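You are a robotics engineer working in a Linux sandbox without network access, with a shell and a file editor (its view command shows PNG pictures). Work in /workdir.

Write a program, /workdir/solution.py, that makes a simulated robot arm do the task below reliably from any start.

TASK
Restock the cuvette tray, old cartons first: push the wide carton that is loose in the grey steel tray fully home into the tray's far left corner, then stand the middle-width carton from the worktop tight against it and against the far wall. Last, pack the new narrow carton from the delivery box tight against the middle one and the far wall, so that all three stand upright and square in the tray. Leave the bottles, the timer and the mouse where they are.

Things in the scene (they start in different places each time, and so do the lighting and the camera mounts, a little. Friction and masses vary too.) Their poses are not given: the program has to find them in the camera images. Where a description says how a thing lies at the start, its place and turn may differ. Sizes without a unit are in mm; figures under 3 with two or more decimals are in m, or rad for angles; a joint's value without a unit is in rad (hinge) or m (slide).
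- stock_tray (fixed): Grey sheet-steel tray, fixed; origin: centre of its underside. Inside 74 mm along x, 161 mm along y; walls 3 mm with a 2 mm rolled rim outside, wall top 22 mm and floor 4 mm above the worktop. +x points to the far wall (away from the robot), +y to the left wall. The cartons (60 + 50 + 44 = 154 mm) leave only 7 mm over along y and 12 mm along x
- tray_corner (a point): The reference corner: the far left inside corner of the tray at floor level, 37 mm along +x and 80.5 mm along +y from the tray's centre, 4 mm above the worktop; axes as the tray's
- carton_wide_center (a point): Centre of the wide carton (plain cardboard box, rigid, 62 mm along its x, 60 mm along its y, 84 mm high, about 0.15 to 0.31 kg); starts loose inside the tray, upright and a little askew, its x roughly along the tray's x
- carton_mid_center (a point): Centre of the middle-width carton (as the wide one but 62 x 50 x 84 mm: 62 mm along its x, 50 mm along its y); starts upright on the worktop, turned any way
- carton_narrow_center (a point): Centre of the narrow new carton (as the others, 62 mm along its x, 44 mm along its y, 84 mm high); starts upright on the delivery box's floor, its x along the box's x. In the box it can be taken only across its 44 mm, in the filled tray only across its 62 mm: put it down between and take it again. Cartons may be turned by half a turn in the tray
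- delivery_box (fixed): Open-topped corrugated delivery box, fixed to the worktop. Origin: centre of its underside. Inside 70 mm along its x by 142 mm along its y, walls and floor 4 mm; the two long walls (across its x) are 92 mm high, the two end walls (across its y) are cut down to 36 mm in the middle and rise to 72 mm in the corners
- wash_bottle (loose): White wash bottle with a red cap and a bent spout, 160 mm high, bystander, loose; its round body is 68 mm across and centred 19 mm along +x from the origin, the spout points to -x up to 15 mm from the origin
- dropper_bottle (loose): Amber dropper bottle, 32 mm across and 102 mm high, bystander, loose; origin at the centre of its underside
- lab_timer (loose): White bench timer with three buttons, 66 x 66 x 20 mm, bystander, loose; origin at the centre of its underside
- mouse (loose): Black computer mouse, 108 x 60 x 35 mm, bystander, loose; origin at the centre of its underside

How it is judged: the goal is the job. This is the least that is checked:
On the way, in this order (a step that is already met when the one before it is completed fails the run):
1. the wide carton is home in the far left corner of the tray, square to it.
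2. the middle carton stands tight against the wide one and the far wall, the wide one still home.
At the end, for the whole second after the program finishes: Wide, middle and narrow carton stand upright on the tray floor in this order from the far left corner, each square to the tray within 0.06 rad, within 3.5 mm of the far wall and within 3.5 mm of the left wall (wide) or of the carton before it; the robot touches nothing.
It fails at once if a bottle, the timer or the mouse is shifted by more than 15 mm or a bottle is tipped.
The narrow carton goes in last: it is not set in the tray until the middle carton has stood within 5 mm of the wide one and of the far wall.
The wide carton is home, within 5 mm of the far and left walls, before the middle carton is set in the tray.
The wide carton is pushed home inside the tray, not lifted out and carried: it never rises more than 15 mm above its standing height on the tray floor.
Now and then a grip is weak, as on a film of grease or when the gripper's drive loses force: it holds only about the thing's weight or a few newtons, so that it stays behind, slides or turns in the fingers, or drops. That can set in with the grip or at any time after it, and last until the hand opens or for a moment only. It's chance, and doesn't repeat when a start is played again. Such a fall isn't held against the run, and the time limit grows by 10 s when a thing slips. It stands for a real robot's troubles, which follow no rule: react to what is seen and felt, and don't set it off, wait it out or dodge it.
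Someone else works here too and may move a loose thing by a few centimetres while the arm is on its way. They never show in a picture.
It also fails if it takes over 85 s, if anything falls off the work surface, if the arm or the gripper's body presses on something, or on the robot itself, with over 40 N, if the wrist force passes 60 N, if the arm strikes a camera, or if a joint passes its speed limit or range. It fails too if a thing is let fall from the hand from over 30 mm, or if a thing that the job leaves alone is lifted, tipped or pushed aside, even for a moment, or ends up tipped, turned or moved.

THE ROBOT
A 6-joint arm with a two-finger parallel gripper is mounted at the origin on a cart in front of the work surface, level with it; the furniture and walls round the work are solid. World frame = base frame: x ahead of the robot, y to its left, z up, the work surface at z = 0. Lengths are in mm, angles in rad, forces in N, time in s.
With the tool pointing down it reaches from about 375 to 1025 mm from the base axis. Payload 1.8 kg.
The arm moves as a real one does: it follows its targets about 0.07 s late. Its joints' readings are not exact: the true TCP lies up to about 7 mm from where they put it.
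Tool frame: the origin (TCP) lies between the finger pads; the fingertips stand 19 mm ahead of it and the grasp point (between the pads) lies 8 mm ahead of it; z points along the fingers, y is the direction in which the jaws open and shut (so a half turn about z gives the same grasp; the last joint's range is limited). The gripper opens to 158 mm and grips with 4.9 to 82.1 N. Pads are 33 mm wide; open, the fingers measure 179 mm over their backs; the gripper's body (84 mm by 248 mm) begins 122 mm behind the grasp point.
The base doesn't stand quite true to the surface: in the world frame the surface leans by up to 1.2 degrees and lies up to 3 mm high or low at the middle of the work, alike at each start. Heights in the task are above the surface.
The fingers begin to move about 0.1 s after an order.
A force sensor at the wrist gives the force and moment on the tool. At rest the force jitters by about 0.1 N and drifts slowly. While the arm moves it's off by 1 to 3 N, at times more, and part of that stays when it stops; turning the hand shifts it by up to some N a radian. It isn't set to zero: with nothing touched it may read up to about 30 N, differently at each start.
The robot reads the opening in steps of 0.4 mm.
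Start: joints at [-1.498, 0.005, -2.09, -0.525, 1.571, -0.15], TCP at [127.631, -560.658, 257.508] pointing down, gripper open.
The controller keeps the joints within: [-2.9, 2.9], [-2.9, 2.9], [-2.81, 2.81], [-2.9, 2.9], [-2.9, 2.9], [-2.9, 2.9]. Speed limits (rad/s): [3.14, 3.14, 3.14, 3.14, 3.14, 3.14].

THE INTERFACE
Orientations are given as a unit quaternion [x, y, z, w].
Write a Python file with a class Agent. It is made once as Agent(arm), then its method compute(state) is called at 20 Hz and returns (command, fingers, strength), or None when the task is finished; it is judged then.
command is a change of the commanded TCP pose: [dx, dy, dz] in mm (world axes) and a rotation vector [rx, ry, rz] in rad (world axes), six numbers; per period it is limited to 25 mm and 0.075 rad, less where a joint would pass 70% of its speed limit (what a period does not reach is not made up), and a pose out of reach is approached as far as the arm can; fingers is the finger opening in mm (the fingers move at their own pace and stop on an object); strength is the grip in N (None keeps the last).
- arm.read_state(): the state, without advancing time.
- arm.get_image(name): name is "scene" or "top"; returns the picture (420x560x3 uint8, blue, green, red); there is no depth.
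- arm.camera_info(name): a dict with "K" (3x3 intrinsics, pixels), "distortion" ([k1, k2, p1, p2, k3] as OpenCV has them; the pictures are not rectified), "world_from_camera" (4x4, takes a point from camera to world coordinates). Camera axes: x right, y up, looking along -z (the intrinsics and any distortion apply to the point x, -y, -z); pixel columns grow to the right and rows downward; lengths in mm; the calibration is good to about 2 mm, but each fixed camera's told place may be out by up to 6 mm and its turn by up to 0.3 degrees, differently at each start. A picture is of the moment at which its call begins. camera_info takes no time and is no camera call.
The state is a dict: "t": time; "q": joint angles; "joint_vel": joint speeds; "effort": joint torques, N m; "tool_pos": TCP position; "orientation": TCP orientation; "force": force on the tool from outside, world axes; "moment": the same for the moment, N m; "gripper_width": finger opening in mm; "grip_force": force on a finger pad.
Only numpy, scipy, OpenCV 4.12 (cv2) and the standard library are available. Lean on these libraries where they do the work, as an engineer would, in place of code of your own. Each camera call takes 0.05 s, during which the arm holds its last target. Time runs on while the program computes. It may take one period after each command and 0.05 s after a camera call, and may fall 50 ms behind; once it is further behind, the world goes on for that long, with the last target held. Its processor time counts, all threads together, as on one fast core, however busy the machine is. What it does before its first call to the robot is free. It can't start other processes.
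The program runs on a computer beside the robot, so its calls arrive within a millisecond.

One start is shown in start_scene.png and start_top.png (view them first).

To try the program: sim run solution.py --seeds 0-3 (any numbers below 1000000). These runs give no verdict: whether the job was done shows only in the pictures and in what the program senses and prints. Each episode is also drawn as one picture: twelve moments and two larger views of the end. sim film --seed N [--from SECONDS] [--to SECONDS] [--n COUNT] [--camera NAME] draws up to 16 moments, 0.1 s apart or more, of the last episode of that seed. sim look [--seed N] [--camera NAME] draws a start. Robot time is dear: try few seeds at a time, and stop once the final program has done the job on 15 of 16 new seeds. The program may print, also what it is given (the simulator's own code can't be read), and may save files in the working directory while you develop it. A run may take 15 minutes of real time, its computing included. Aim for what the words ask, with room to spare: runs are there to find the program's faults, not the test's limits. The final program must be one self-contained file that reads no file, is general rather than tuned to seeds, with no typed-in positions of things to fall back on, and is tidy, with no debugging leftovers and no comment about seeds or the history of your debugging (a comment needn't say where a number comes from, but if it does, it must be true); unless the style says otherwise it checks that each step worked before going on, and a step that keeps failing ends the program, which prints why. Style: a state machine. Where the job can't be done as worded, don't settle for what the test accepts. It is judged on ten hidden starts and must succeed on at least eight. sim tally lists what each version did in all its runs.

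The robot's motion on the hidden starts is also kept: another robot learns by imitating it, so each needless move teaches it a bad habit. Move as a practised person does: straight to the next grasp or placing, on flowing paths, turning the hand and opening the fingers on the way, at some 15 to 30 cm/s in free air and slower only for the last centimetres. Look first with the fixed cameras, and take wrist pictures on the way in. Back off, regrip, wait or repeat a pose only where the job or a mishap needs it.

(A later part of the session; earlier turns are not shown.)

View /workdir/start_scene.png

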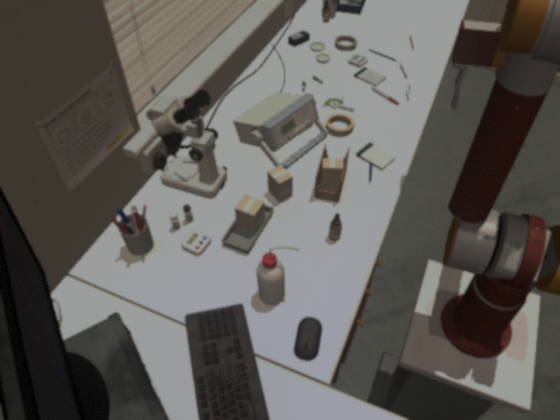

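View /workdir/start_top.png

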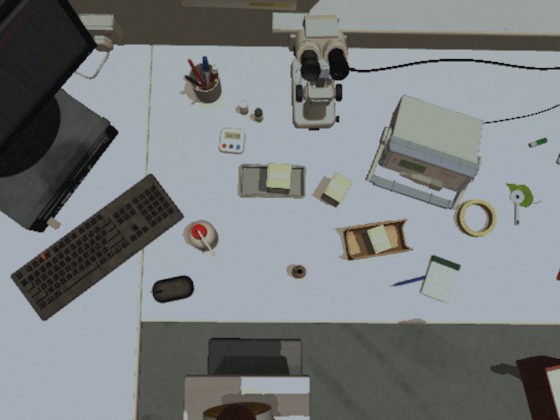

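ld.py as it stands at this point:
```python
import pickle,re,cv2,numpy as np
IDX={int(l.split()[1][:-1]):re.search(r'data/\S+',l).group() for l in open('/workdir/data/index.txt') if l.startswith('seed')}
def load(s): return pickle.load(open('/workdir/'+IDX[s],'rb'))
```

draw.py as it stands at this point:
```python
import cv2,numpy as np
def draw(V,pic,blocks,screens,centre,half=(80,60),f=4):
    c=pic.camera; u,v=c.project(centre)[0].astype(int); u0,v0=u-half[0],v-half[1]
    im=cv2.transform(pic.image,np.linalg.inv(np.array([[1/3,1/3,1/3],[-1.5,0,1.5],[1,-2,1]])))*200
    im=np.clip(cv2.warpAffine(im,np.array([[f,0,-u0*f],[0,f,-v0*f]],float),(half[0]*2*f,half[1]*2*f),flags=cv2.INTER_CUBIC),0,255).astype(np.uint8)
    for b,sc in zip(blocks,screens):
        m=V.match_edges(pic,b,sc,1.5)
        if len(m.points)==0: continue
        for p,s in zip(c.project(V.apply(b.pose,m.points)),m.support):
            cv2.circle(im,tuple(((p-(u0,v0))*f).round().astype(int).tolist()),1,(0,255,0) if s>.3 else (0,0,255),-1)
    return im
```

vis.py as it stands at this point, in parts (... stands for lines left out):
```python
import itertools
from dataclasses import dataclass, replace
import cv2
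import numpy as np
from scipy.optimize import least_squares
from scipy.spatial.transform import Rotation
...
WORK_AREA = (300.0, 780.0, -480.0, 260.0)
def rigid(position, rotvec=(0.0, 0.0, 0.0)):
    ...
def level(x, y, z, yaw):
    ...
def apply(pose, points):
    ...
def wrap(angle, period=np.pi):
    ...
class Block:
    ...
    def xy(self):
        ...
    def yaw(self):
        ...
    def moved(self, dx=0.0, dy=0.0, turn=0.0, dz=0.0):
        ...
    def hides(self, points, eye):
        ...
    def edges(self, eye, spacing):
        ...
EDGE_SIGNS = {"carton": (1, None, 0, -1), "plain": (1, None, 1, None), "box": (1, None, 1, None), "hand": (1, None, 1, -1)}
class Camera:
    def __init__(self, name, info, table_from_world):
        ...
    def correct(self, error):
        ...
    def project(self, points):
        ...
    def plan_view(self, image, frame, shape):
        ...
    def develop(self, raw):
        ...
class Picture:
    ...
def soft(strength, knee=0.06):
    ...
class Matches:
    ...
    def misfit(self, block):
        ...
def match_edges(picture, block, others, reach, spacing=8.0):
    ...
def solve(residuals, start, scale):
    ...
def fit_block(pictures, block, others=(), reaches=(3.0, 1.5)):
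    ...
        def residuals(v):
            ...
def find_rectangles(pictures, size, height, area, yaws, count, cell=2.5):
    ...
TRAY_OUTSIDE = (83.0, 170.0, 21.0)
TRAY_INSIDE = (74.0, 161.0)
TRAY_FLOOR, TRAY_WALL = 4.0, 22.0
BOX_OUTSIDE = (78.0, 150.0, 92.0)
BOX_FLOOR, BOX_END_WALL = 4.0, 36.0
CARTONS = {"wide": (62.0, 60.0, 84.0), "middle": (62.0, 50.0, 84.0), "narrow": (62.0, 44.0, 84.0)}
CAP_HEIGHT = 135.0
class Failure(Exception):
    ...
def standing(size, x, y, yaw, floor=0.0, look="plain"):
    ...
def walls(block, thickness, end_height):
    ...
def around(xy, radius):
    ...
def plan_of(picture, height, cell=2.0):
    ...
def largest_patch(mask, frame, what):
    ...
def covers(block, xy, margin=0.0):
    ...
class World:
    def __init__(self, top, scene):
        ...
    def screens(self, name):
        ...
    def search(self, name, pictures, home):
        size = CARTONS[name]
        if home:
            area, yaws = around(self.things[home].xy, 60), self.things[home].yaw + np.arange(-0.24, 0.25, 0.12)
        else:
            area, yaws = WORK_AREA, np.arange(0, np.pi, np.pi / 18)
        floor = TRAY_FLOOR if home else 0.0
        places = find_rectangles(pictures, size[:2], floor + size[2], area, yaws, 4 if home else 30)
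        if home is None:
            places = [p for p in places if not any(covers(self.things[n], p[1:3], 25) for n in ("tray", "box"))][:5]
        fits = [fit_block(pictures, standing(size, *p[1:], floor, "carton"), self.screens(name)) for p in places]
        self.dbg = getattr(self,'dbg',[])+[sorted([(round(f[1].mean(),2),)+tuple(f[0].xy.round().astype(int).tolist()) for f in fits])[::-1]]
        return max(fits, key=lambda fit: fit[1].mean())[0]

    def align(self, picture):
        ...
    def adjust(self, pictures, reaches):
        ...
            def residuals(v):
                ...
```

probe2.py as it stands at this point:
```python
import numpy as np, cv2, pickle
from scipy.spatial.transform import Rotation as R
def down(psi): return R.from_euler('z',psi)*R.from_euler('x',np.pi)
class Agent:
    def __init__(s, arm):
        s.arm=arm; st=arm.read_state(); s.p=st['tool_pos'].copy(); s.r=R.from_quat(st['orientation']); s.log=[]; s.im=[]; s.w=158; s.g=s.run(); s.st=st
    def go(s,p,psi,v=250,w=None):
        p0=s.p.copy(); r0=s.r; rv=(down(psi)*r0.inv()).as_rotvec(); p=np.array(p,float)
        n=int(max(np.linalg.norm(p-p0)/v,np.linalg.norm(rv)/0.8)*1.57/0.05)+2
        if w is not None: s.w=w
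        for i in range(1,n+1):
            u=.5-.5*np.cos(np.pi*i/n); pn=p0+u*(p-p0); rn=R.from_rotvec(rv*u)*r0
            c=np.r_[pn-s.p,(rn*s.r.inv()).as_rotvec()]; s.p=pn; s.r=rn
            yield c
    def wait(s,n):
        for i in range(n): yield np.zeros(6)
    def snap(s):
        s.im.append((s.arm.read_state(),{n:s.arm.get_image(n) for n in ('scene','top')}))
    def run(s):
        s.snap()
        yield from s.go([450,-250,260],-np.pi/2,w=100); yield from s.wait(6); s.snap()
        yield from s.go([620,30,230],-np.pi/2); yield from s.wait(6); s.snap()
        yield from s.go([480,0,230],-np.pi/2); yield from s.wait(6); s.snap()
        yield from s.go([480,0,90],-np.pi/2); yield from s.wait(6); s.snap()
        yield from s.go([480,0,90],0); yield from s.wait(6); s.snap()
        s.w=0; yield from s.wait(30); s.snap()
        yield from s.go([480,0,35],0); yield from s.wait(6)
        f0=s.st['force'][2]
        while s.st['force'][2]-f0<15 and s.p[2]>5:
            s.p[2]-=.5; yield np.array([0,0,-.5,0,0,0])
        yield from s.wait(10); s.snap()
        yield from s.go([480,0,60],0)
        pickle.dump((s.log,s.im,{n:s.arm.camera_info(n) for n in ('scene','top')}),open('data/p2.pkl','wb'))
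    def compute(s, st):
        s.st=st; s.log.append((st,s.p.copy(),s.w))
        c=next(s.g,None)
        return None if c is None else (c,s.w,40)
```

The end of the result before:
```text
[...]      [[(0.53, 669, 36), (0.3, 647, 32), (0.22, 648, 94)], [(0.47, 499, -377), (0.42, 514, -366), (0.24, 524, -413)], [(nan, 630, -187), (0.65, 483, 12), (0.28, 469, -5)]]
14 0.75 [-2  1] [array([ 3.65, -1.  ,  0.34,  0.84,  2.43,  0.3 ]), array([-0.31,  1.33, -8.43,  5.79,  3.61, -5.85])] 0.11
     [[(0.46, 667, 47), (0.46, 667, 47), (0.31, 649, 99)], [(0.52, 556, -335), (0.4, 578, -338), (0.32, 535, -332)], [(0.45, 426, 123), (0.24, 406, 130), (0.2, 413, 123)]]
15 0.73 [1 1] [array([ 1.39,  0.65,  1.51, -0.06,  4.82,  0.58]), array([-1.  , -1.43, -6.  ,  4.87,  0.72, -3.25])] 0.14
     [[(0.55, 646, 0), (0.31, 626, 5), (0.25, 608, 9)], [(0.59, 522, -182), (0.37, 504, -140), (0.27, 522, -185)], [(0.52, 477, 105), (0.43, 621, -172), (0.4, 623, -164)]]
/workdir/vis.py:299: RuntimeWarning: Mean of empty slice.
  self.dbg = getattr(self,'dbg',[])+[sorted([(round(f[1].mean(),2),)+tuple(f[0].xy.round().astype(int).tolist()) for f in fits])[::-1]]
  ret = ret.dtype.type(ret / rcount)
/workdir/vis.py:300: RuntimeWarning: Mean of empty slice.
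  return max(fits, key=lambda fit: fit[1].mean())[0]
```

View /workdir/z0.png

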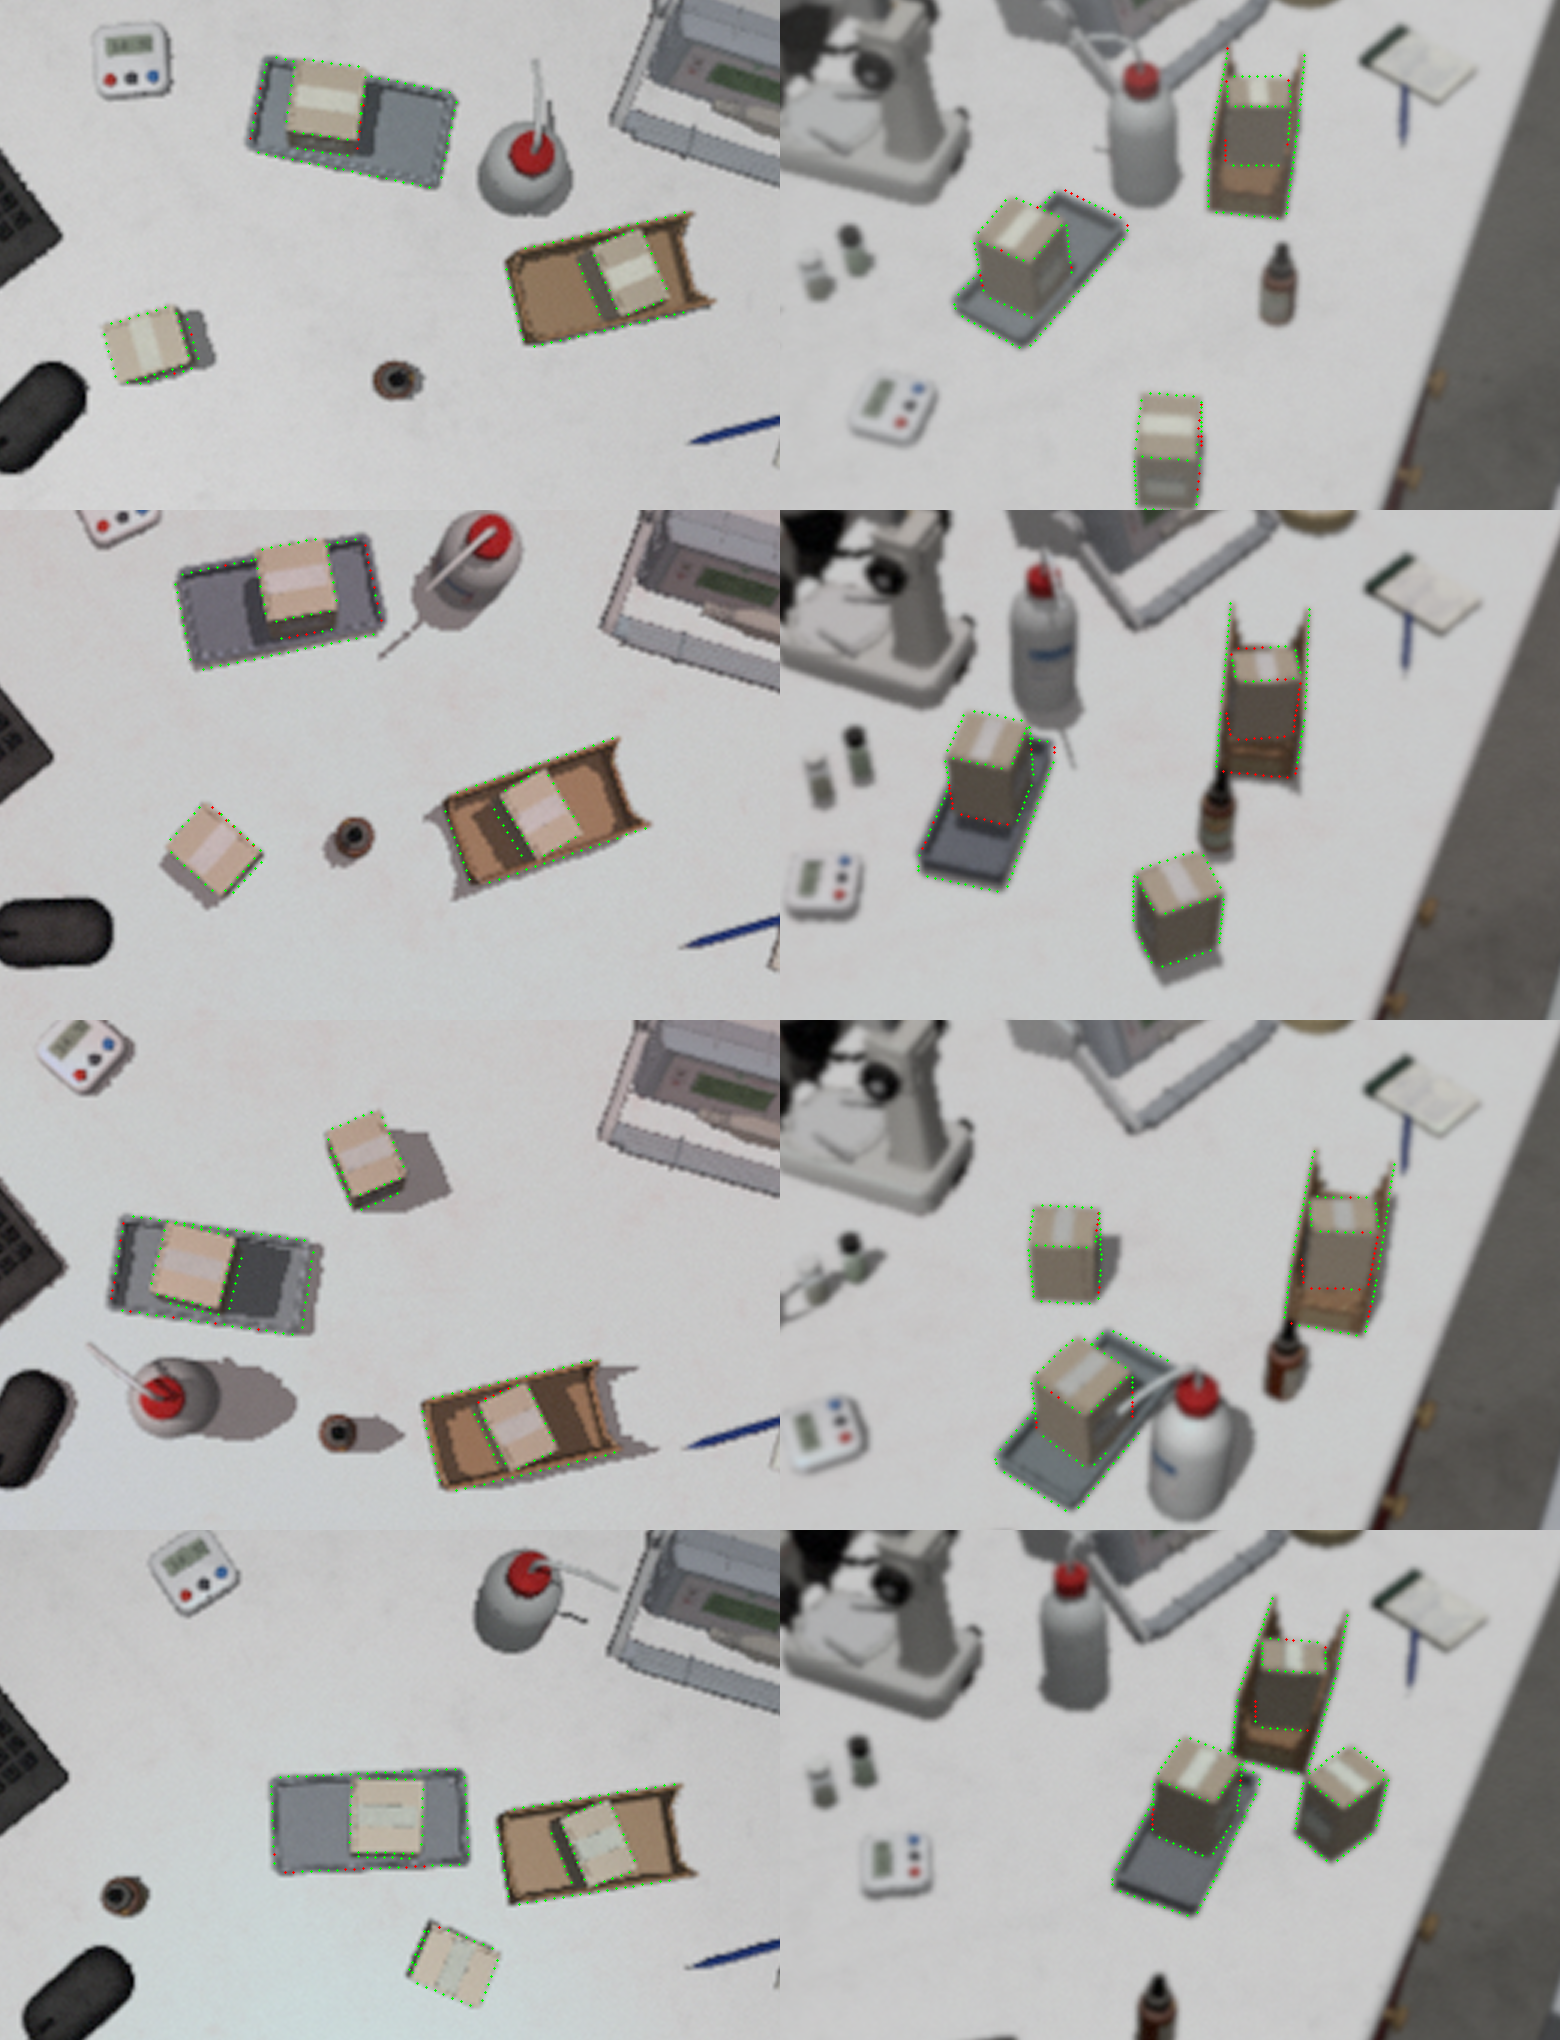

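```bash
cd /workdir; python3 - <<'E'
s=open('vis.py').read()
s=s.replace('''for n in ("tray", "box"))][:5]''','''for n in ("tray", "box", "bottle"))][:5]''')
open('vis.py','w').write(s)
E
cat > t3.py <<'E'
from vis import *
from ld import *
np.set_printoptions(precision=2,suppress=True,linewidth=200)
def tw(l): return np.linalg.inv(rigid((550,-100,l[2]),(l[0],l[1],0))@rigid((-550,100,0)))
A=[]
for s in range(16):
    d=load(s); cams={n:Camera(n,d[n][0],np.eye(4)) for n in ('top','scene')}
    pics=[Picture(c,c.develop(d[n][1][0])) for n,c in cams.items()]
    w=World(*pics); names=[n for n in w.things if n!='bottle']; cs=list(cams.values()); told=[c.told for c in cs]
    spread=np.tile([3.5]*3+[.003]*3,2)
    found=[[match_edges(p,w.things[n],w.screens(n),1.5) for p in pics] for n in names]
    def res(v):
        for c,t,e in zip(cs,told,v[:12].reshape(2,6)): c.told=tw(v[-3:])@t; c.correct(e)
        bl=[w.things[n].moved(*m) for n,m in zip(names,v[12:-3].reshape(-1,3))]
        return np.concatenate([m.misfit(b) for b,ms in zip(bl,found) for m in ms]+[np.tile(.2*v[:12]/spread,9)])
    v=least_squares(res,np.r_[cs[0].error,cs[1].error,np.zeros(18)],x_scale=np.r_[spread,np.tile((2,2,.05),5),.01,.01,3],loss='cauchy',f_scale=.35).x
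    A.append(v[-3:]*[1e3,1e3,1]); T=w.things
    rel=lambda a,b:np.r_[apply(np.linalg.inv(T[b].pose),T[a].pose[:3,3])[:2],wrap(T[a].yaw-T[b].yaw)]
    print(s,A[-1],rel('narrow','box'),rel('wide','tray'),T['tray'].xy,round(T['tray'].yaw,2),round(T['box'].yaw,2))
print(np.mean(A,0),np.std(A,0))
E
python3 t3.py
cat > t4.py <<'E'
from vis import *
from ld import *
np.set_printoptions(precision=1,suppress=True,linewidth=200)
log,im,ci=pickle.load(open('data/p2.pkl','rb'))
cams={n:Camera(n,ci[n],np.eye(4)) for n in ('top','scene')}
out=[]
for k in (2,4,5):
  st,I=im[k]; T=rigid(st['tool_pos'],Rotation.from_quat(st['orientation']).as_rotvec()); row=[]
  print(st['q'].round(3).tolist(),st['tool_pos'])
  for n,c in cams.items():
    x=cv2.resize(cv2.remap(I[n],*c.maps,1),None,fx=4,fy=4,interpolation=cv2.INTER_CUBIC)
    for p in itertools.product((-27,27),(-124,124),(-125,-215)):
        cv2.circle(x,tuple((c.project(apply(T,p))[0]*4+1.5).astype(int).tolist()),2,(0,255,0),-1)
    for z in (19,-100,-200,-300):cv2.circle(x,tuple((c.project(apply(T,(0,0,z)))[0]*4+1.5).astype(int).tolist()),2,(255,255,0),-1)
    u,v=(c.project(apply(T,(0,0,-170)))[0]*4).astype(int)
    row.append(x[v-300:v+300,u-380:u+380])
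  out.append(cv2.hconcat(row))
cv2.imwrite('z.png',cv2.vconcat(out))
E
python3 t4.py
```

View /workdir/z.png

```text
0 [16.28  9.36 -2.32] [  1.53 -12.64   0.15] [ 0.75 23.65  0.06] [661.01 -88.02] -0.2 0.22
1 [ 18.03   0.75 -10.53] [0.37 8.55 0.2 ] [  1.45 -18.96  -0.01] [689.61 -23.15] 0.18 0.31
2 [18.05 -4.02 -9.25] [0.29 4.73 0.2 ] [-0.7   9.83 -0.09] [549.61  38.89] -0.17 0.2
3 [  6.39 -18.14   1.31] [-0.02  2.55  0.22] [ -1.56 -13.62  -0.07] [ 512.88 -100.54] 0.03 0.14
4 [ 0.82  6.11 -9.89] [0.09 8.21 0.19] [  1.66 -16.65  -0.08] [570.78 -16.9 ] -0.17 0.37
5 [  9.12   1.94 -10.48] [-0.42 13.07  0.22] [ -2.22 -18.05  -0.11] [627.04  40.  ] -0.09 0.45
6 [ 11.97  -0.93 -10.29] [ 0.66 11.53  0.18] [-0.45 -4.1   0.02] [523.31  40.53] -0.18 -0.09
7 [21.38 -2.36 -2.86] [-0.74 -1.39  0.2 ] [-0.67 18.2   0.08] [671.01 -51.61] -0.11 0.38
8 [ 6.08 -5.26 -7.25] [-0.54 -8.71  0.19] [  0.8  -15.25  -0.02] [591.74  -1.95] 0.11 -0.2
9 [ 17.23  -3.21 -13.86] [-0.16  8.37  0.21] [ -0.13 -21.23   0.03] [637.76 -41.77] 0.17 0.72
10 [14.92 -7.64 -7.13] [-0.32  6.67  0.22] [ -0.67 -39.06   0.11] [618.9  -23.39] -0.15 -0.14
11 [16.25 -2.91 -8.7 ] [ 0.4  -5.59  0.21] [-1.63 23.23 -0.09] [468.39 -72.  ] -0.19 -0.04
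12 [11.95 -3.57 -7.69] [-0.61 -8.72  0.2 ] [ 0.43  5.06 -0.07] [622.54 -87.42] -0.18 0.35
13 [12.49 -1.24 -2.77] [ -4.27 -10.21   0.2 ] [-0.38 -5.95  0.11] [665.38  36.65] 0.1 0.42
14 [21.99 -8.63 -7.82] [0.34 6.61 0.19] [-1.46 -7.59  0.05] [668.66  49.32] 0.14 -0.36
15 [16.07 -3.24 -6.37] [-0.61 11.56  0.23] [ -1.01 -37.5   -0.04] [656.33  29.96] -0.18 0.34
[13.69 -2.69 -7.24] [5.61 5.97 3.75]
[-0.091, 0.139, -2.017, -0.585, 1.563, 1.48] [620.1  27.8 231.3]
[-0.181, 0.162, -2.486, -1.075, 1.564, 1.39] [479.9  -2.   90.7]
[-0.185, 0.16, -2.494, -1.09, 1.571, -0.185] [480.1  -2.1  91.5]
```

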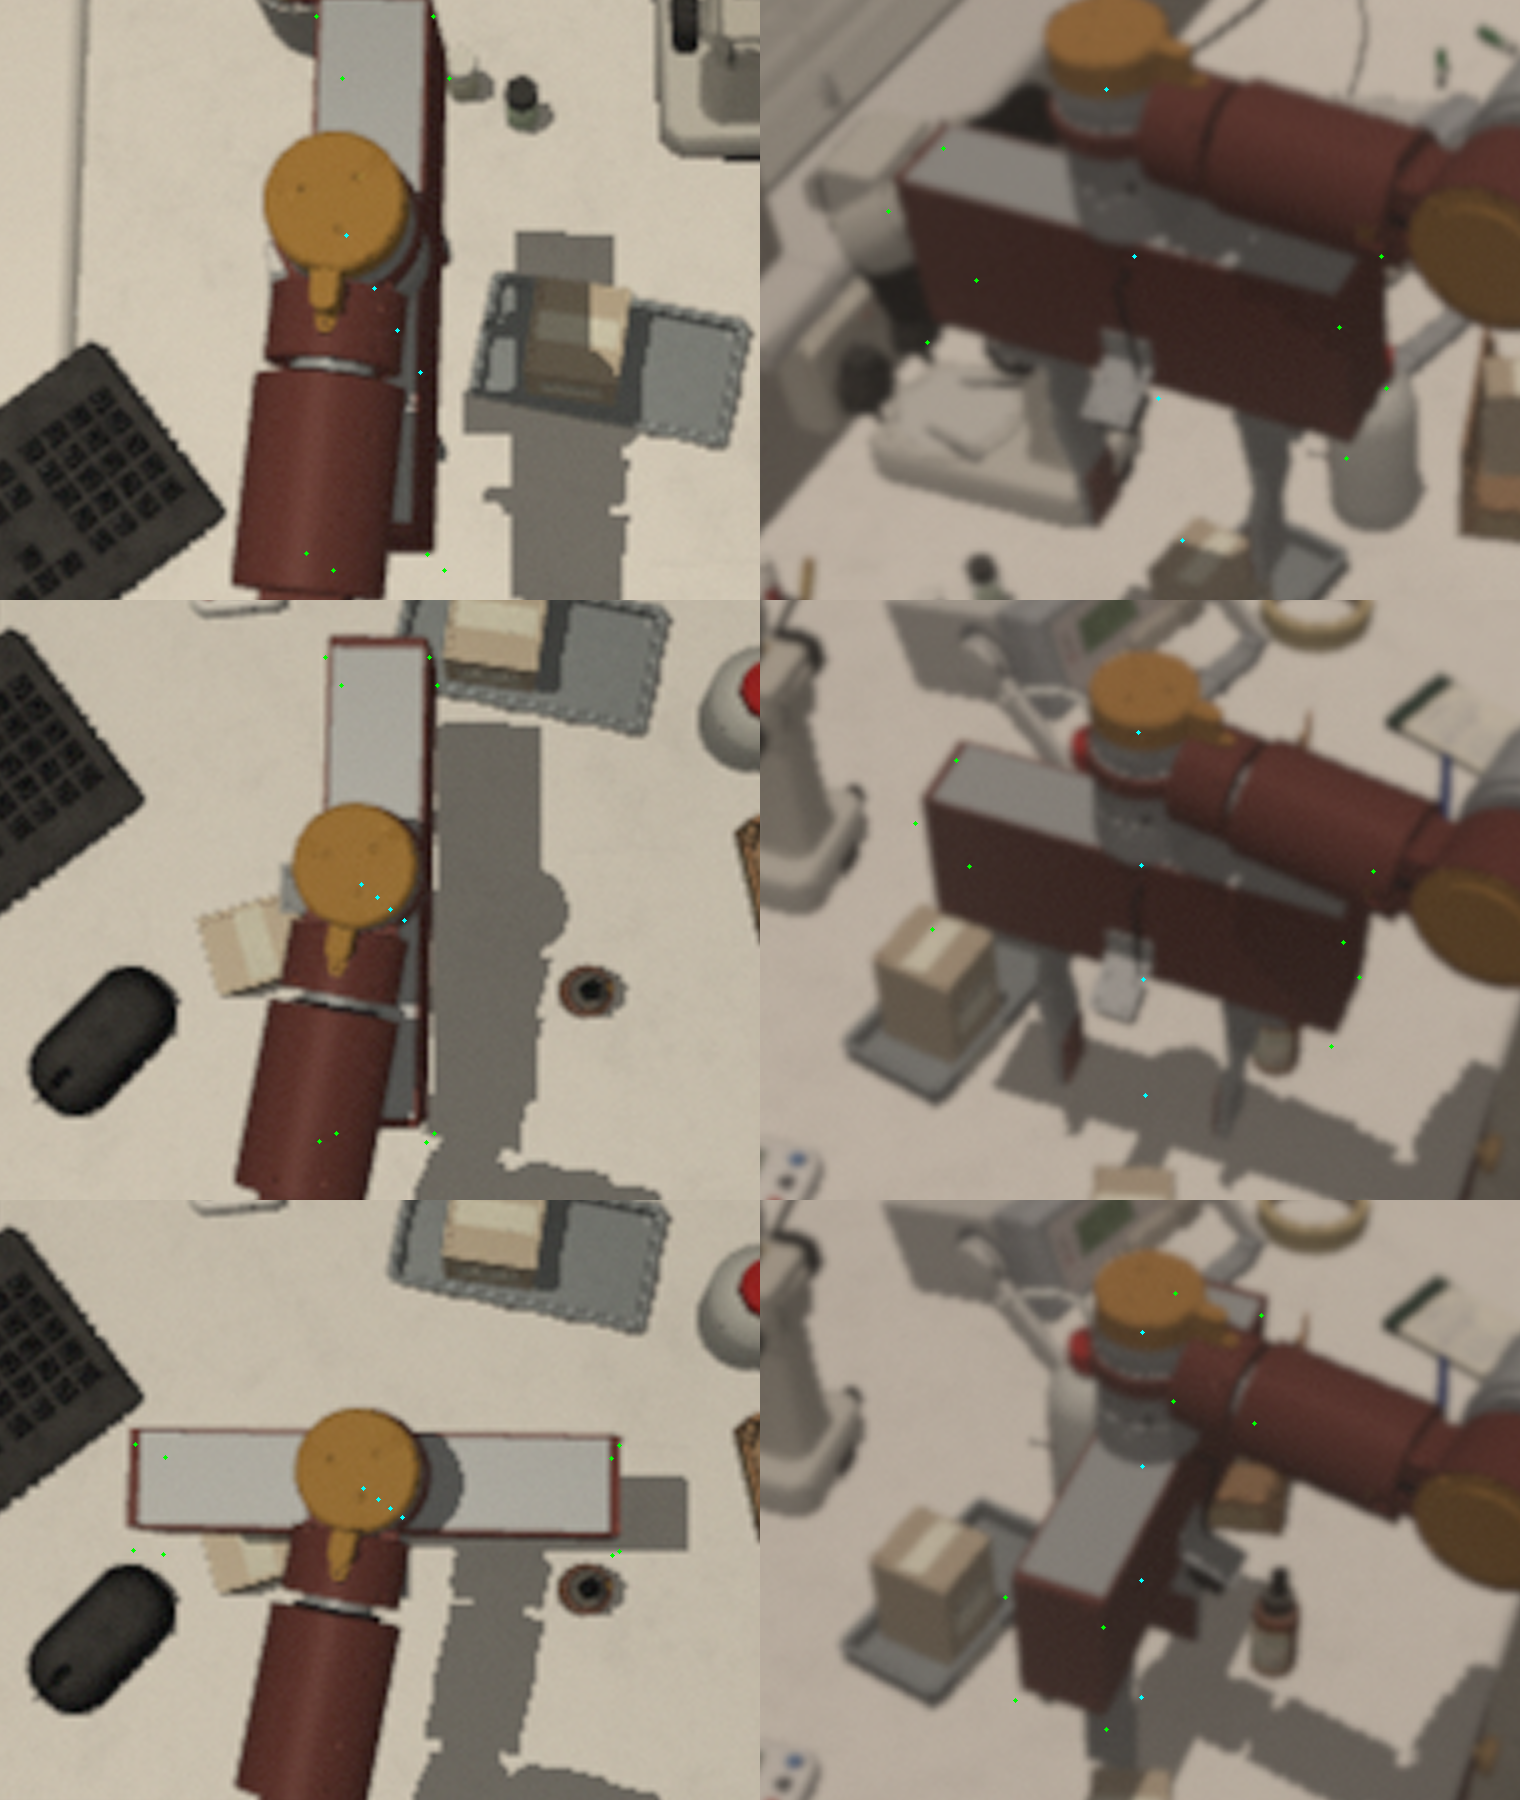

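```bash
cd /workdir; cat > probe3.py <<'E'
import numpy as np, cv2, pickle
from scipy.spatial.transform import Rotation as R
exec(open('probe2.py').read().replace('class Agent','class A0'))
PTS={415608:[(400,-220),(560,120),(740,10)],391984:[(400,-250),(400,-30),(720,-70)],404594:[(700,-120),(570,-210),(570,130)]}
class Agent(A0):
    def run(s):
        k=int(abs(s.arm.camera_info('top')['world_from_camera'][0,3])*1000)
        s.snap(); s.w=0
        for x,y in PTS[k]:
            yield from s.go([x,y,210],-np.pi/2 if x<650 else -.7,v=400); yield from s.wait(3); s.snap()
            yield from s.go([x,y,28],-np.pi/2 if x<650 else -.7); yield from s.wait(8)
            f0=s.st['force'][2]
            while s.st['force'][2]-f0<4 and s.p[2]>0:
                s.p[2]-=.4; yield np.array([0,0,-.4,0,0,0])
            yield from s.wait(2); s.snap(); print(s.st['tool_pos'].round(2),round(s.st['force'][2]-f0,1))
            yield from s.go([x,y,210],-np.pi/2 if x<650 else -.7,v=400)
        pickle.dump((s.log,s.im,{n:s.arm.camera_info(n) for n in ('scene','top')}),open('data/p3_%d.pkl'%k,'wb'))
E
sim run probe3.py --seeds 0,5,10
```

```text
seed 0: ran (20.7 s)
  peaks (forces smoothed over 0.04 s; joint_speed as a share of its limit): {'wrist_N': 15.74, 'joint_speed': 0.47}
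  printed:
    [ 400.17 -222.13   12.58] 15.6
    [560.02 118.29  18.11] 13.0
    [739.95   7.86  15.85] 4.1
seed 5: ran (20.5 s)
  peaks (forces smoothed over 0.04 s; joint_speed as a share of its limit): {'wrist_N': 17.77, 'joint_speed': 0.58}
  printed:
    [ 400.05 -252.15   11.99] 13.3
    [400.09 -32.17  16.13] 16.6
    [720.17 -71.78  14.43] 6.3
seed 10: ran (21.95 s)
  peaks (forces smoothed over 0.04 s; joint_speed as a share of its limit): {'wrist_N': 17.27, 'joint_speed': 0.32}
  printed:
    [ 699.96 -122.     13.57] 7.4
    [ 569.65 -212.24   12.25] 11.9
    [569.94 128.16  18.23] 13.3
seed 0 drawn, picture: /workdir/pics/film_21_0.png
seed 5 drawn, picture: /workdir/pics/film_21_5.png
seed 10 drawn, picture: /workdir/pics/film_21_10.png
3 run
```

```bash
cd /workdir; python3 - <<'E'
import numpy as np
P=np.array([[400.17,-222.13,12.58,15.6],[560.02,118.29,18.11,13],[739.95,7.86,15.85,4.1],[400.05,-252.15,11.99,13.3],[400.09,-32.17,16.13,16.6],[720.17,-71.78,14.43,6.3],[699.96,-122,13.57,7.4],[569.65,-212.24,12.25,11.9],[569.94,128.16,18.23,13.3],[480.2,-2,16.2,26]])
A=np.c_[np.ones(10),P[:,0]-550,P[:,1]+100,P[:,3]]
c=np.linalg.lstsq(A,P[:,2]-19,rcond=None)[0];print(c,(A@c-P[:,2]+19).round(2))
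E
cat >> vis.py <<'E'

SURFACE = rigid((550.0, -100.0, -4.6), (0.0175, 0.0025, 0.0)) @ rigid((-550.0, 100.0, 0.0))
BODY_SIZE, BODY_BACK = (50.0, 248.0, 92.0), 176.0
def robot_blocks(tool, base_angle, opening):
    """Rough shapes of the parts of the robot that can block a camera's view."""
    arm = level(*tool[:3, 3], base_angle)
    return [Block(size, frame @ rigid(place)) for frame, size, place in (
        (tool, (36, 18, 150), (0, opening / 2 + 7, -55)), (tool, (36, 18, 150), (0, -opening / 2 - 7, -55)),
        (tool, (36, 36, 70), (-42, 0, -145)), (tool, (76, 76, 115), (0, 0, -281)),
        (arm, (200, 84, 84), (-100, 0, 280)), (arm, (110, 185, 110), (-195, -45, 280)),
        (arm, (450, 100, 450), (-400, -75, 480)))]
def body_block(tool,size=None,back=None):
    return Block(size or BODY_SIZE, tool @ rigid((0, 0, -(back or BODY_BACK)), (np.pi, 0, 0)), "hand")
E
cat > t5.py <<'E'
import vis as V
from vis import *
from ld import *
from draw import draw
import glob
np.set_printoptions(precision=2,suppress=True,linewidth=200)
TW=np.linalg.inv(SURFACE); out=[]
for f in ['data/p2.pkl']+glob.glob('data/p3*'):
    log,im,ci=pickle.load(open(f,'rb'))
    cs=[Camera(n,ci[n],TW) for n in ('top','scene')]
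    pics=[Picture(c,c.develop(im[0][1][c.name])) for c in cs]; w=World(*pics)
    names=[n for n in w.things if n!='bottle']; print(f,[c.error*[1,1,1,1e3,1e3,1e3] for c in cs])
    tools=[TW@rigid(st['tool_pos'],Rotation.from_quat(st['orientation']).as_rotvec()) for st,_ in im[1:7]]
    hp=[[Picture(c,c.develop(I[c.name]),robot_blocks(T,st['q'][0],st['gripper_width'])) for c in cs] for T,(st,I) in zip(tools,im[1:7])]
    spread=np.tile([4]*3+[.004]*3,2); g=np.array([50,248,92,176.,0,0,0,0])
    def body(T,g): return body_block(T@rigid((g[4],g[5],0),(0,0,g[6]/1e3)),tuple(g[:3]),g[3])
    for reach in (6,4,2.5,1.5,1.5):
        found=[[match_edges(p,w.things[n],w.screens(n),1.5) for p in pics] for n in names]
        hf=[[match_edges(p,body(T,g),[],reach) for p in ps] for T,ps in zip(tools,hp)]
        g0=g.copy()
        def res(v):
            for c,e in zip(cs,v[:12].reshape(2,6)): c.correct(e)
            bl=[w.things[n].moved(*m) for n,m in zip(names,v[12:27].reshape(-1,3))]
            return np.concatenate([m.misfit(b) for b,ms in zip(bl,found) for m in ms]+[replace(m,points=m.points*v[27:30]/g0[:3]).misfit(body(T,v[27:])) for T,ms in zip(tools,hf) for m in ms]+[np.tile(.2*v[:12]/spread,9)])
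        r=least_squares(res,np.r_[cs[0].error,cs[1].error,np.zeros(15),g],x_scale=np.r_[spread,np.tile((2,2,.05),5),[2]*8],loss='cauchy',f_scale=.35); v=r.x; res(v); g=v[27:]
        for n,m in zip(names,v[12:27].reshape(-1,3)): w.things[n]=w.things[n].moved(*m)
    print('  dims',g,[c.error*[1,1,1,1e3,1e3,1e3] for c in cs],np.median(abs(r.fun)),v[12:27])
    for T,ms in zip(tools,hf):
        o=least_squares(lambda d:np.concatenate([m.misfit(body(T,g).moved(d[0],d[1],d[3]/1e3,d[2])) for m in ms]),np.zeros(4),loss='cauchy',f_scale=.35).x
        print('    ',T[:3,3],o,[round(m.support.mean(),2) for m in ms])
    out.append(cv2.hconcat([draw(V,p,[body(tools[k],g)],[[]],body(tools[k],g).pose[:3,3],(80,90),3) for k in (0,3) for p in hp[k]][1:]))
cv2.imwrite('z.png',cv2.vconcat(out[:3]))
E
python3 t5.py 2>&1 | grep -v -i warn
```

View /workdir/z.png

```text
[-4.55905408e+00 -2.88395499e-03  1.77592042e-02 -7.75539000e-03] [ 0.    0.08 -0.07  0.08 -0.18 -0.03 -0.01  0.05  0.1  -0.02]
data/p2.pkl [array([ 1.03,  3.21,  2.  , -1.03, -0.17, -0.41]), array([-3.16, -0.34, -0.55,  1.23, -2.33,  0.42])]
  dims [     49.7      244.97      97.75     184.05       0.18       0.85       9.96 4073977.95] [array([ 1.06,  4.98,  9.43, -3.43, -0.63, -3.18]), array([-1.58,  0.9 ,  3.39,  0.76, -0.39, -3.02])] 0.12864022631222216 [ 0.03 -0.04 -0.    0.07  0.06  0.    0.05 -0.01  0.    0.06 -0.01 -0.    0.03 -0.05 -0.  ]
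     [ 449.46 -247.42  268.48] [-0.2  -0.4  -0.83 -3.98] [np.float64(0.69), np.float64(0.56)]
     [619.47  31.95 233.8 ] [-0.74  0.41  0.14 -4.04] [np.float64(0.71), np.float64(0.57)]
     [480.5    2.25 235.69] [-0.03  0.07  0.74 -0.51] [np.float64(0.81), np.float64(0.67)]
     [479.65  -0.39  93.41] [ 0.44  0.16 -0.12  0.68] [np.float64(0.77), np.float64(0.71)]
     [479.88  -0.44  94.2 ] [ 0.11  0.04 -0.87  0.32] [np.float64(0.78), np.float64(0.55)]
     [479.88  -0.43  94.19] [ 0.14  0.05 -1.26  0.14] [np.float64(0.78), np.float64(0.56)]
data/p3_404594.pkl [array([ 0.55,  0.19, -1.83, -0.36,  0.26,  0.44]), array([-0.59, -0.43, -0.94, -0.06,  1.22, -2.45])]
  dims [    49.55    245.05     96.19    182.38     -0.7      -0.75     11.43 771233.47] [array([-2.43, -1.45, 10.18, -3.58,  2.51, -2.39]), array([ 0.34, -0.57,  7.84, -0.8 ,  2.68, -6.35])] 0.12663527726619722 [-0.01  0.2   0.   -0.05  0.01 -0.   -0.03  0.05 -0.   -0.01  0.05  0.    0.01  0.08 -0.  ]
     [ 699.34 -118.45  216.72] [ 0.15 -0.09 -0.76  1.05] [np.float64(0.8), np.float64(0.51)]
     [ 699.92 -121.67   18.93] [ 0.22 -0.17 -0.52  0.93] [np.float64(0.79), np.float64(0.52)]
     [ 569.52 -207.73  218.21] [ 0.03 -0.1  -0.04 -0.43] [np.float64(0.78), np.float64(0.61)]
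     [ 569.61 -211.93   18.86] [-0.08 -0.26 -0.18 -0.49] [np.float64(0.69), np.float64(0.66)]
     [568.8  131.51 212.29] [-0.11  0.21  0.49 -3.52] [np.float64(0.8), np.float64(0.6)]
     [569.89 128.52  18.89] [-0.14  0.57  0.56 -2.61] [np.float64(0.8), np.float64(0.68)]
data/p3_415608.pkl [array([ 1.03,  3.21,  2.  , -1.03, -0.17, -0.41]), array([-3.16, -0.34, -0.55,  1.23, -2.33,  0.42])]
  dims [      49.54      244.68       96.5       181.63       -1.03       -0.67       14.29 -1001089.46] [array([ 0.59,  4.57, 13.75, -2.68, -1.56, -1.34]), array([-4.11,  3.39,  6.82,  1.94,  0.09, -1.32])] 0.13388331328639455 [ 0.05  0.07  0.    0.01  0.11  0.   -0.    0.05  0.    0.04  0.05  0.   -0.01  0.04  0.  ]
     [ 398.72 -217.54  218.3 ] [-0.11 -0.28  0.36  6.55] [np.float64(0.71), np.float64(0.64)]
     [ 400.13 -221.82   18.94] [ 0.26 -1.02 -1.25  0.51] [np.float64(0.54), np.float64(0.65)]
     [558.29 121.54 211.17] [-0.29  0.2   0.82 -3.67] [np.float64(0.82), np.float64(0.66)]
     [559.97 118.65  18.91] [-0.02  1.02  1.34 -4.87] [np.float64(0.76), np.float64(0.68)]
     [739.22  13.43 213.65] [ 0.2  -0.48 -1.22  1.08] [np.float64(0.7), np.float64(0.49)]
     [739.9    8.21  19.04] [ 0.32  0.08 -0.49  0.12] [np.float64(0.69), np.float64(0.64)]
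data/p3_391984.pkl [array([ 0.31, -2.09, -0.53,  1.72,  1.12, -1.3 ]), array([ 1.52, -1.19, -4.46, -1.98,  0.37,  3.41])]
  dims [ 4.98e+01  2.45e+02  9.49e+01  1.83e+02 -2.83e+00 -2.10e+00  9.67e+00  2.77e+08] [array([ 0.82, -1.02,  8.61, -2.48, -3.82, -4.1 ]), array([ 2.16,  1.47,  3.06, -4.72,  2.73,  1.42])] 0.18080676351350097 [-0.24  0.   -0.   -0.08  0.02 -0.   -0.12 -0.04 -0.   -0.26  0.03 -0.   -0.16  0.02 -0.  ]
     [ 399.09 -247.94  219.46] [-0.19 -0.34 -0.28 -0.45] [np.float64(0.66), np.float64(0.66)]
     [ 400.   -251.84   18.87] [ 0.32 -0.68 -1.06  2.52] [np.float64(0.64), np.float64(0.53)]
     [399.6  -27.81 214.53] [-0.33  0.47  1.19 -0.84] [np.float64(0.7), np.float64(0.64)]
     [400.04 -31.82  19.16] [0.03 0.7  0.44 1.4 ] [np.float64(0.72), np.float64(0.69)]
     [719.23 -69.7  213.32] [-0.25 -0.29 -0.93  0.55] [np.float64(0.68), np.float64(0.47)]
     [720.12 -71.45  18.96] [ 0.58 -0.08 -0.7   0.09] [np.float64(0.82), np.float64(0.62)]
```

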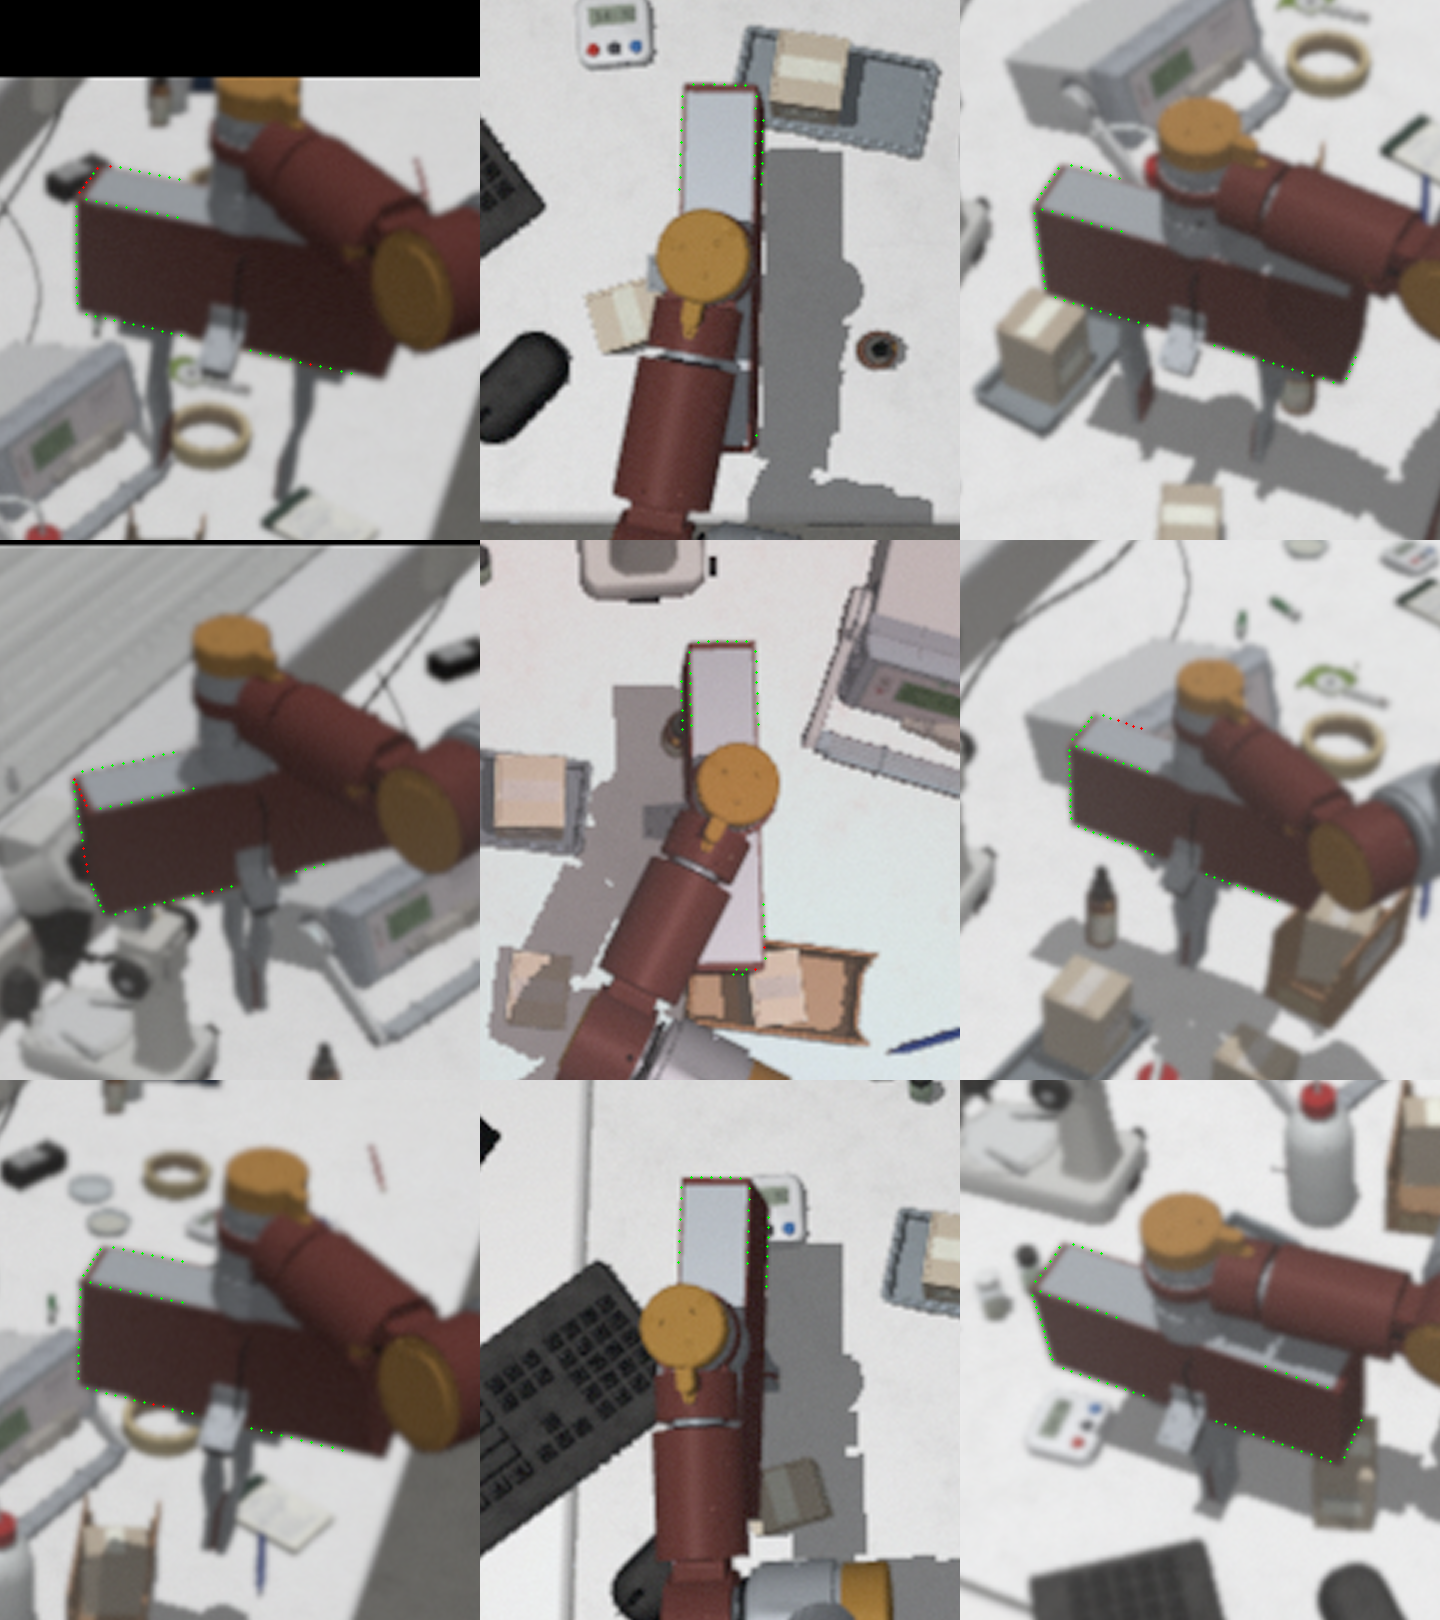

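```bash
cd /workdir; sed -i 's/^BODY_SIZE, BODY_BACK = .*/BODY_SIZE, BODY_BACK = (49.7, 245.0, 96.5), 182.5/; s/-4.6), (0.0175, 0.0025, 0.0))/-4.6), (0.0177, 0.0029, 0.0))/' vis.py
cat > t6.py <<'E'
import vis as V,time
from vis import *
from ld import *
import glob
np.set_printoptions(precision=2,suppress=True,linewidth=200)
TW=np.linalg.inv(SURFACE); out=[]
for f in ['data/p2.pkl']+glob.glob('data/p3*'):
    log,im,ci=pickle.load(open(f,'rb'))
    cs=[Camera(n,ci[n],TW) for n in ('top','scene')]
    pics=[Picture(c,c.develop(im[0][1][c.name])) for c in cs]; w=World(*pics); print(f)
    tools=[TW@rigid(st['tool_pos'],Rotation.from_quat(st['orientation']).as_rotvec()) for st,_ in im[1:7]]
    hp=[[Picture(c,c.develop(I[c.name]),robot_blocks(T,st['q'][0],st['gripper_width'])) for c in cs] for T,(st,I) in zip(tools,im[1:7])]
    for T,ps in zip(tools,hp):
        o=np.zeros(4); t=time.process_time()
        for reach in (7,4,2):
            ms=[match_edges(p,body_block(T).moved(*o),[],reach) for p in ps]
            o=solve(lambda d:np.concatenate([m.misfit(body_block(T).moved(*d)) for m in ms]),o,(2,2,.02,2))
        print('    ',T[:3,3],o*[1,1,1e3,1],np.array([m.support.mean() for m in ms]),round(time.process_time()-t,3))
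E
python3 t6.py 2>&1 | grep -v -i warn
```

```text
data/p2.pkl
     [ 449.36 -247.37  268.47] [  2.09  -1.97 -16.92   2.45] [0.72 0.57] 0.048
     [619.38  32.   233.8 ] [  3.15   0.85 -24.82   4.51] [0.75 0.54] 0.047
     [480.41   2.3  235.64] [  2.82   1.01 -23.36   5.07] [0.78 0.68] 0.047
     [479.61  -0.37  93.36] [  3.84   0.72 -19.39   3.33] [0.77 0.69] 0.047
     [479.84  -0.42  94.16] [  4.17  -0.67 -11.54   2.15] [0.78 0.5 ] 0.035
     [479.84  -0.41  94.14] [  4.22  -0.65 -11.9    1.35] [0.77 0.53] 0.047
data/p3_404594.pkl
     [ 699.25 -118.41  216.79] [  4.19   0.43 -12.49   1.51] [0.78 0.52] 0.049
     [ 699.91 -121.67   18.99] [  4.49   0.53 -13.69   0.11] [0.72 0.54] 0.049
     [ 569.44 -207.68  218.24] [  3.82  -1.7  -13.69   1.4 ] [0.71 0.59] 0.043
     [ 569.6  -211.93   18.89] [  4.47  -1.49 -13.2   -0.37] [0.67 0.64] 0.033
     [568.71 131.55 212.25] [  4.13   2.36 -19.62   2.96] [0.79 0.53] 0.034
     [569.88 128.53  18.85] [  4.44   3.2  -18.57   1.99] [0.8  0.62] 0.034
data/p3_415608.pkl
     [ 398.64 -217.5   218.26] [  2.27  -2.02 -10.72   2.76] [0.7  0.64] 0.047
     [ 400.12 -221.81   18.91] [  3.45  -3.23 -15.87  -0.81] [0.51 0.65] 0.046
     [558.21 121.58 211.13] [  3.19   0.83 -21.25   4.48] [0.79 0.63] 0.034
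     [559.96 118.65  18.87] [  4.23   1.54 -21.25   3.1 ] [0.8  0.68] 0.046
     [739.14  13.47 213.7 ] [  4.03  -0.54 -14.76   1.8 ] [0.81 0.51] 0.034
     [739.89   8.21  19.09] [  5.01   0.08 -14.23   0.75] [0.66 0.66] 0.047
data/p3_391984.pkl
     [ 399.   -247.89  219.43] [  5.62  -2.44 -13.18   4.61] [0.68 0.67] 0.048
     [ 400.   -251.84   18.84] [ 6.86 -4.   -9.29  1.4 ] [0.63 0.52] 0.047
     [399.51 -27.77 214.45] [  5.73  -0.34 -11.35   5.41] [0.68 0.63] 0.047
     [400.03 -31.82  19.09] [ 7.16 -1.25 -9.82  1.92] [0.73 0.69] 0.034
     [719.14 -69.66 213.38] [  4.76  -1.79 -10.9    4.07] [0.73 0.42] 0.046
     [720.12 -71.44  19.02] [  7.61  -1.65 -13.19   1.04] [0.74 0.57] 0.046
```

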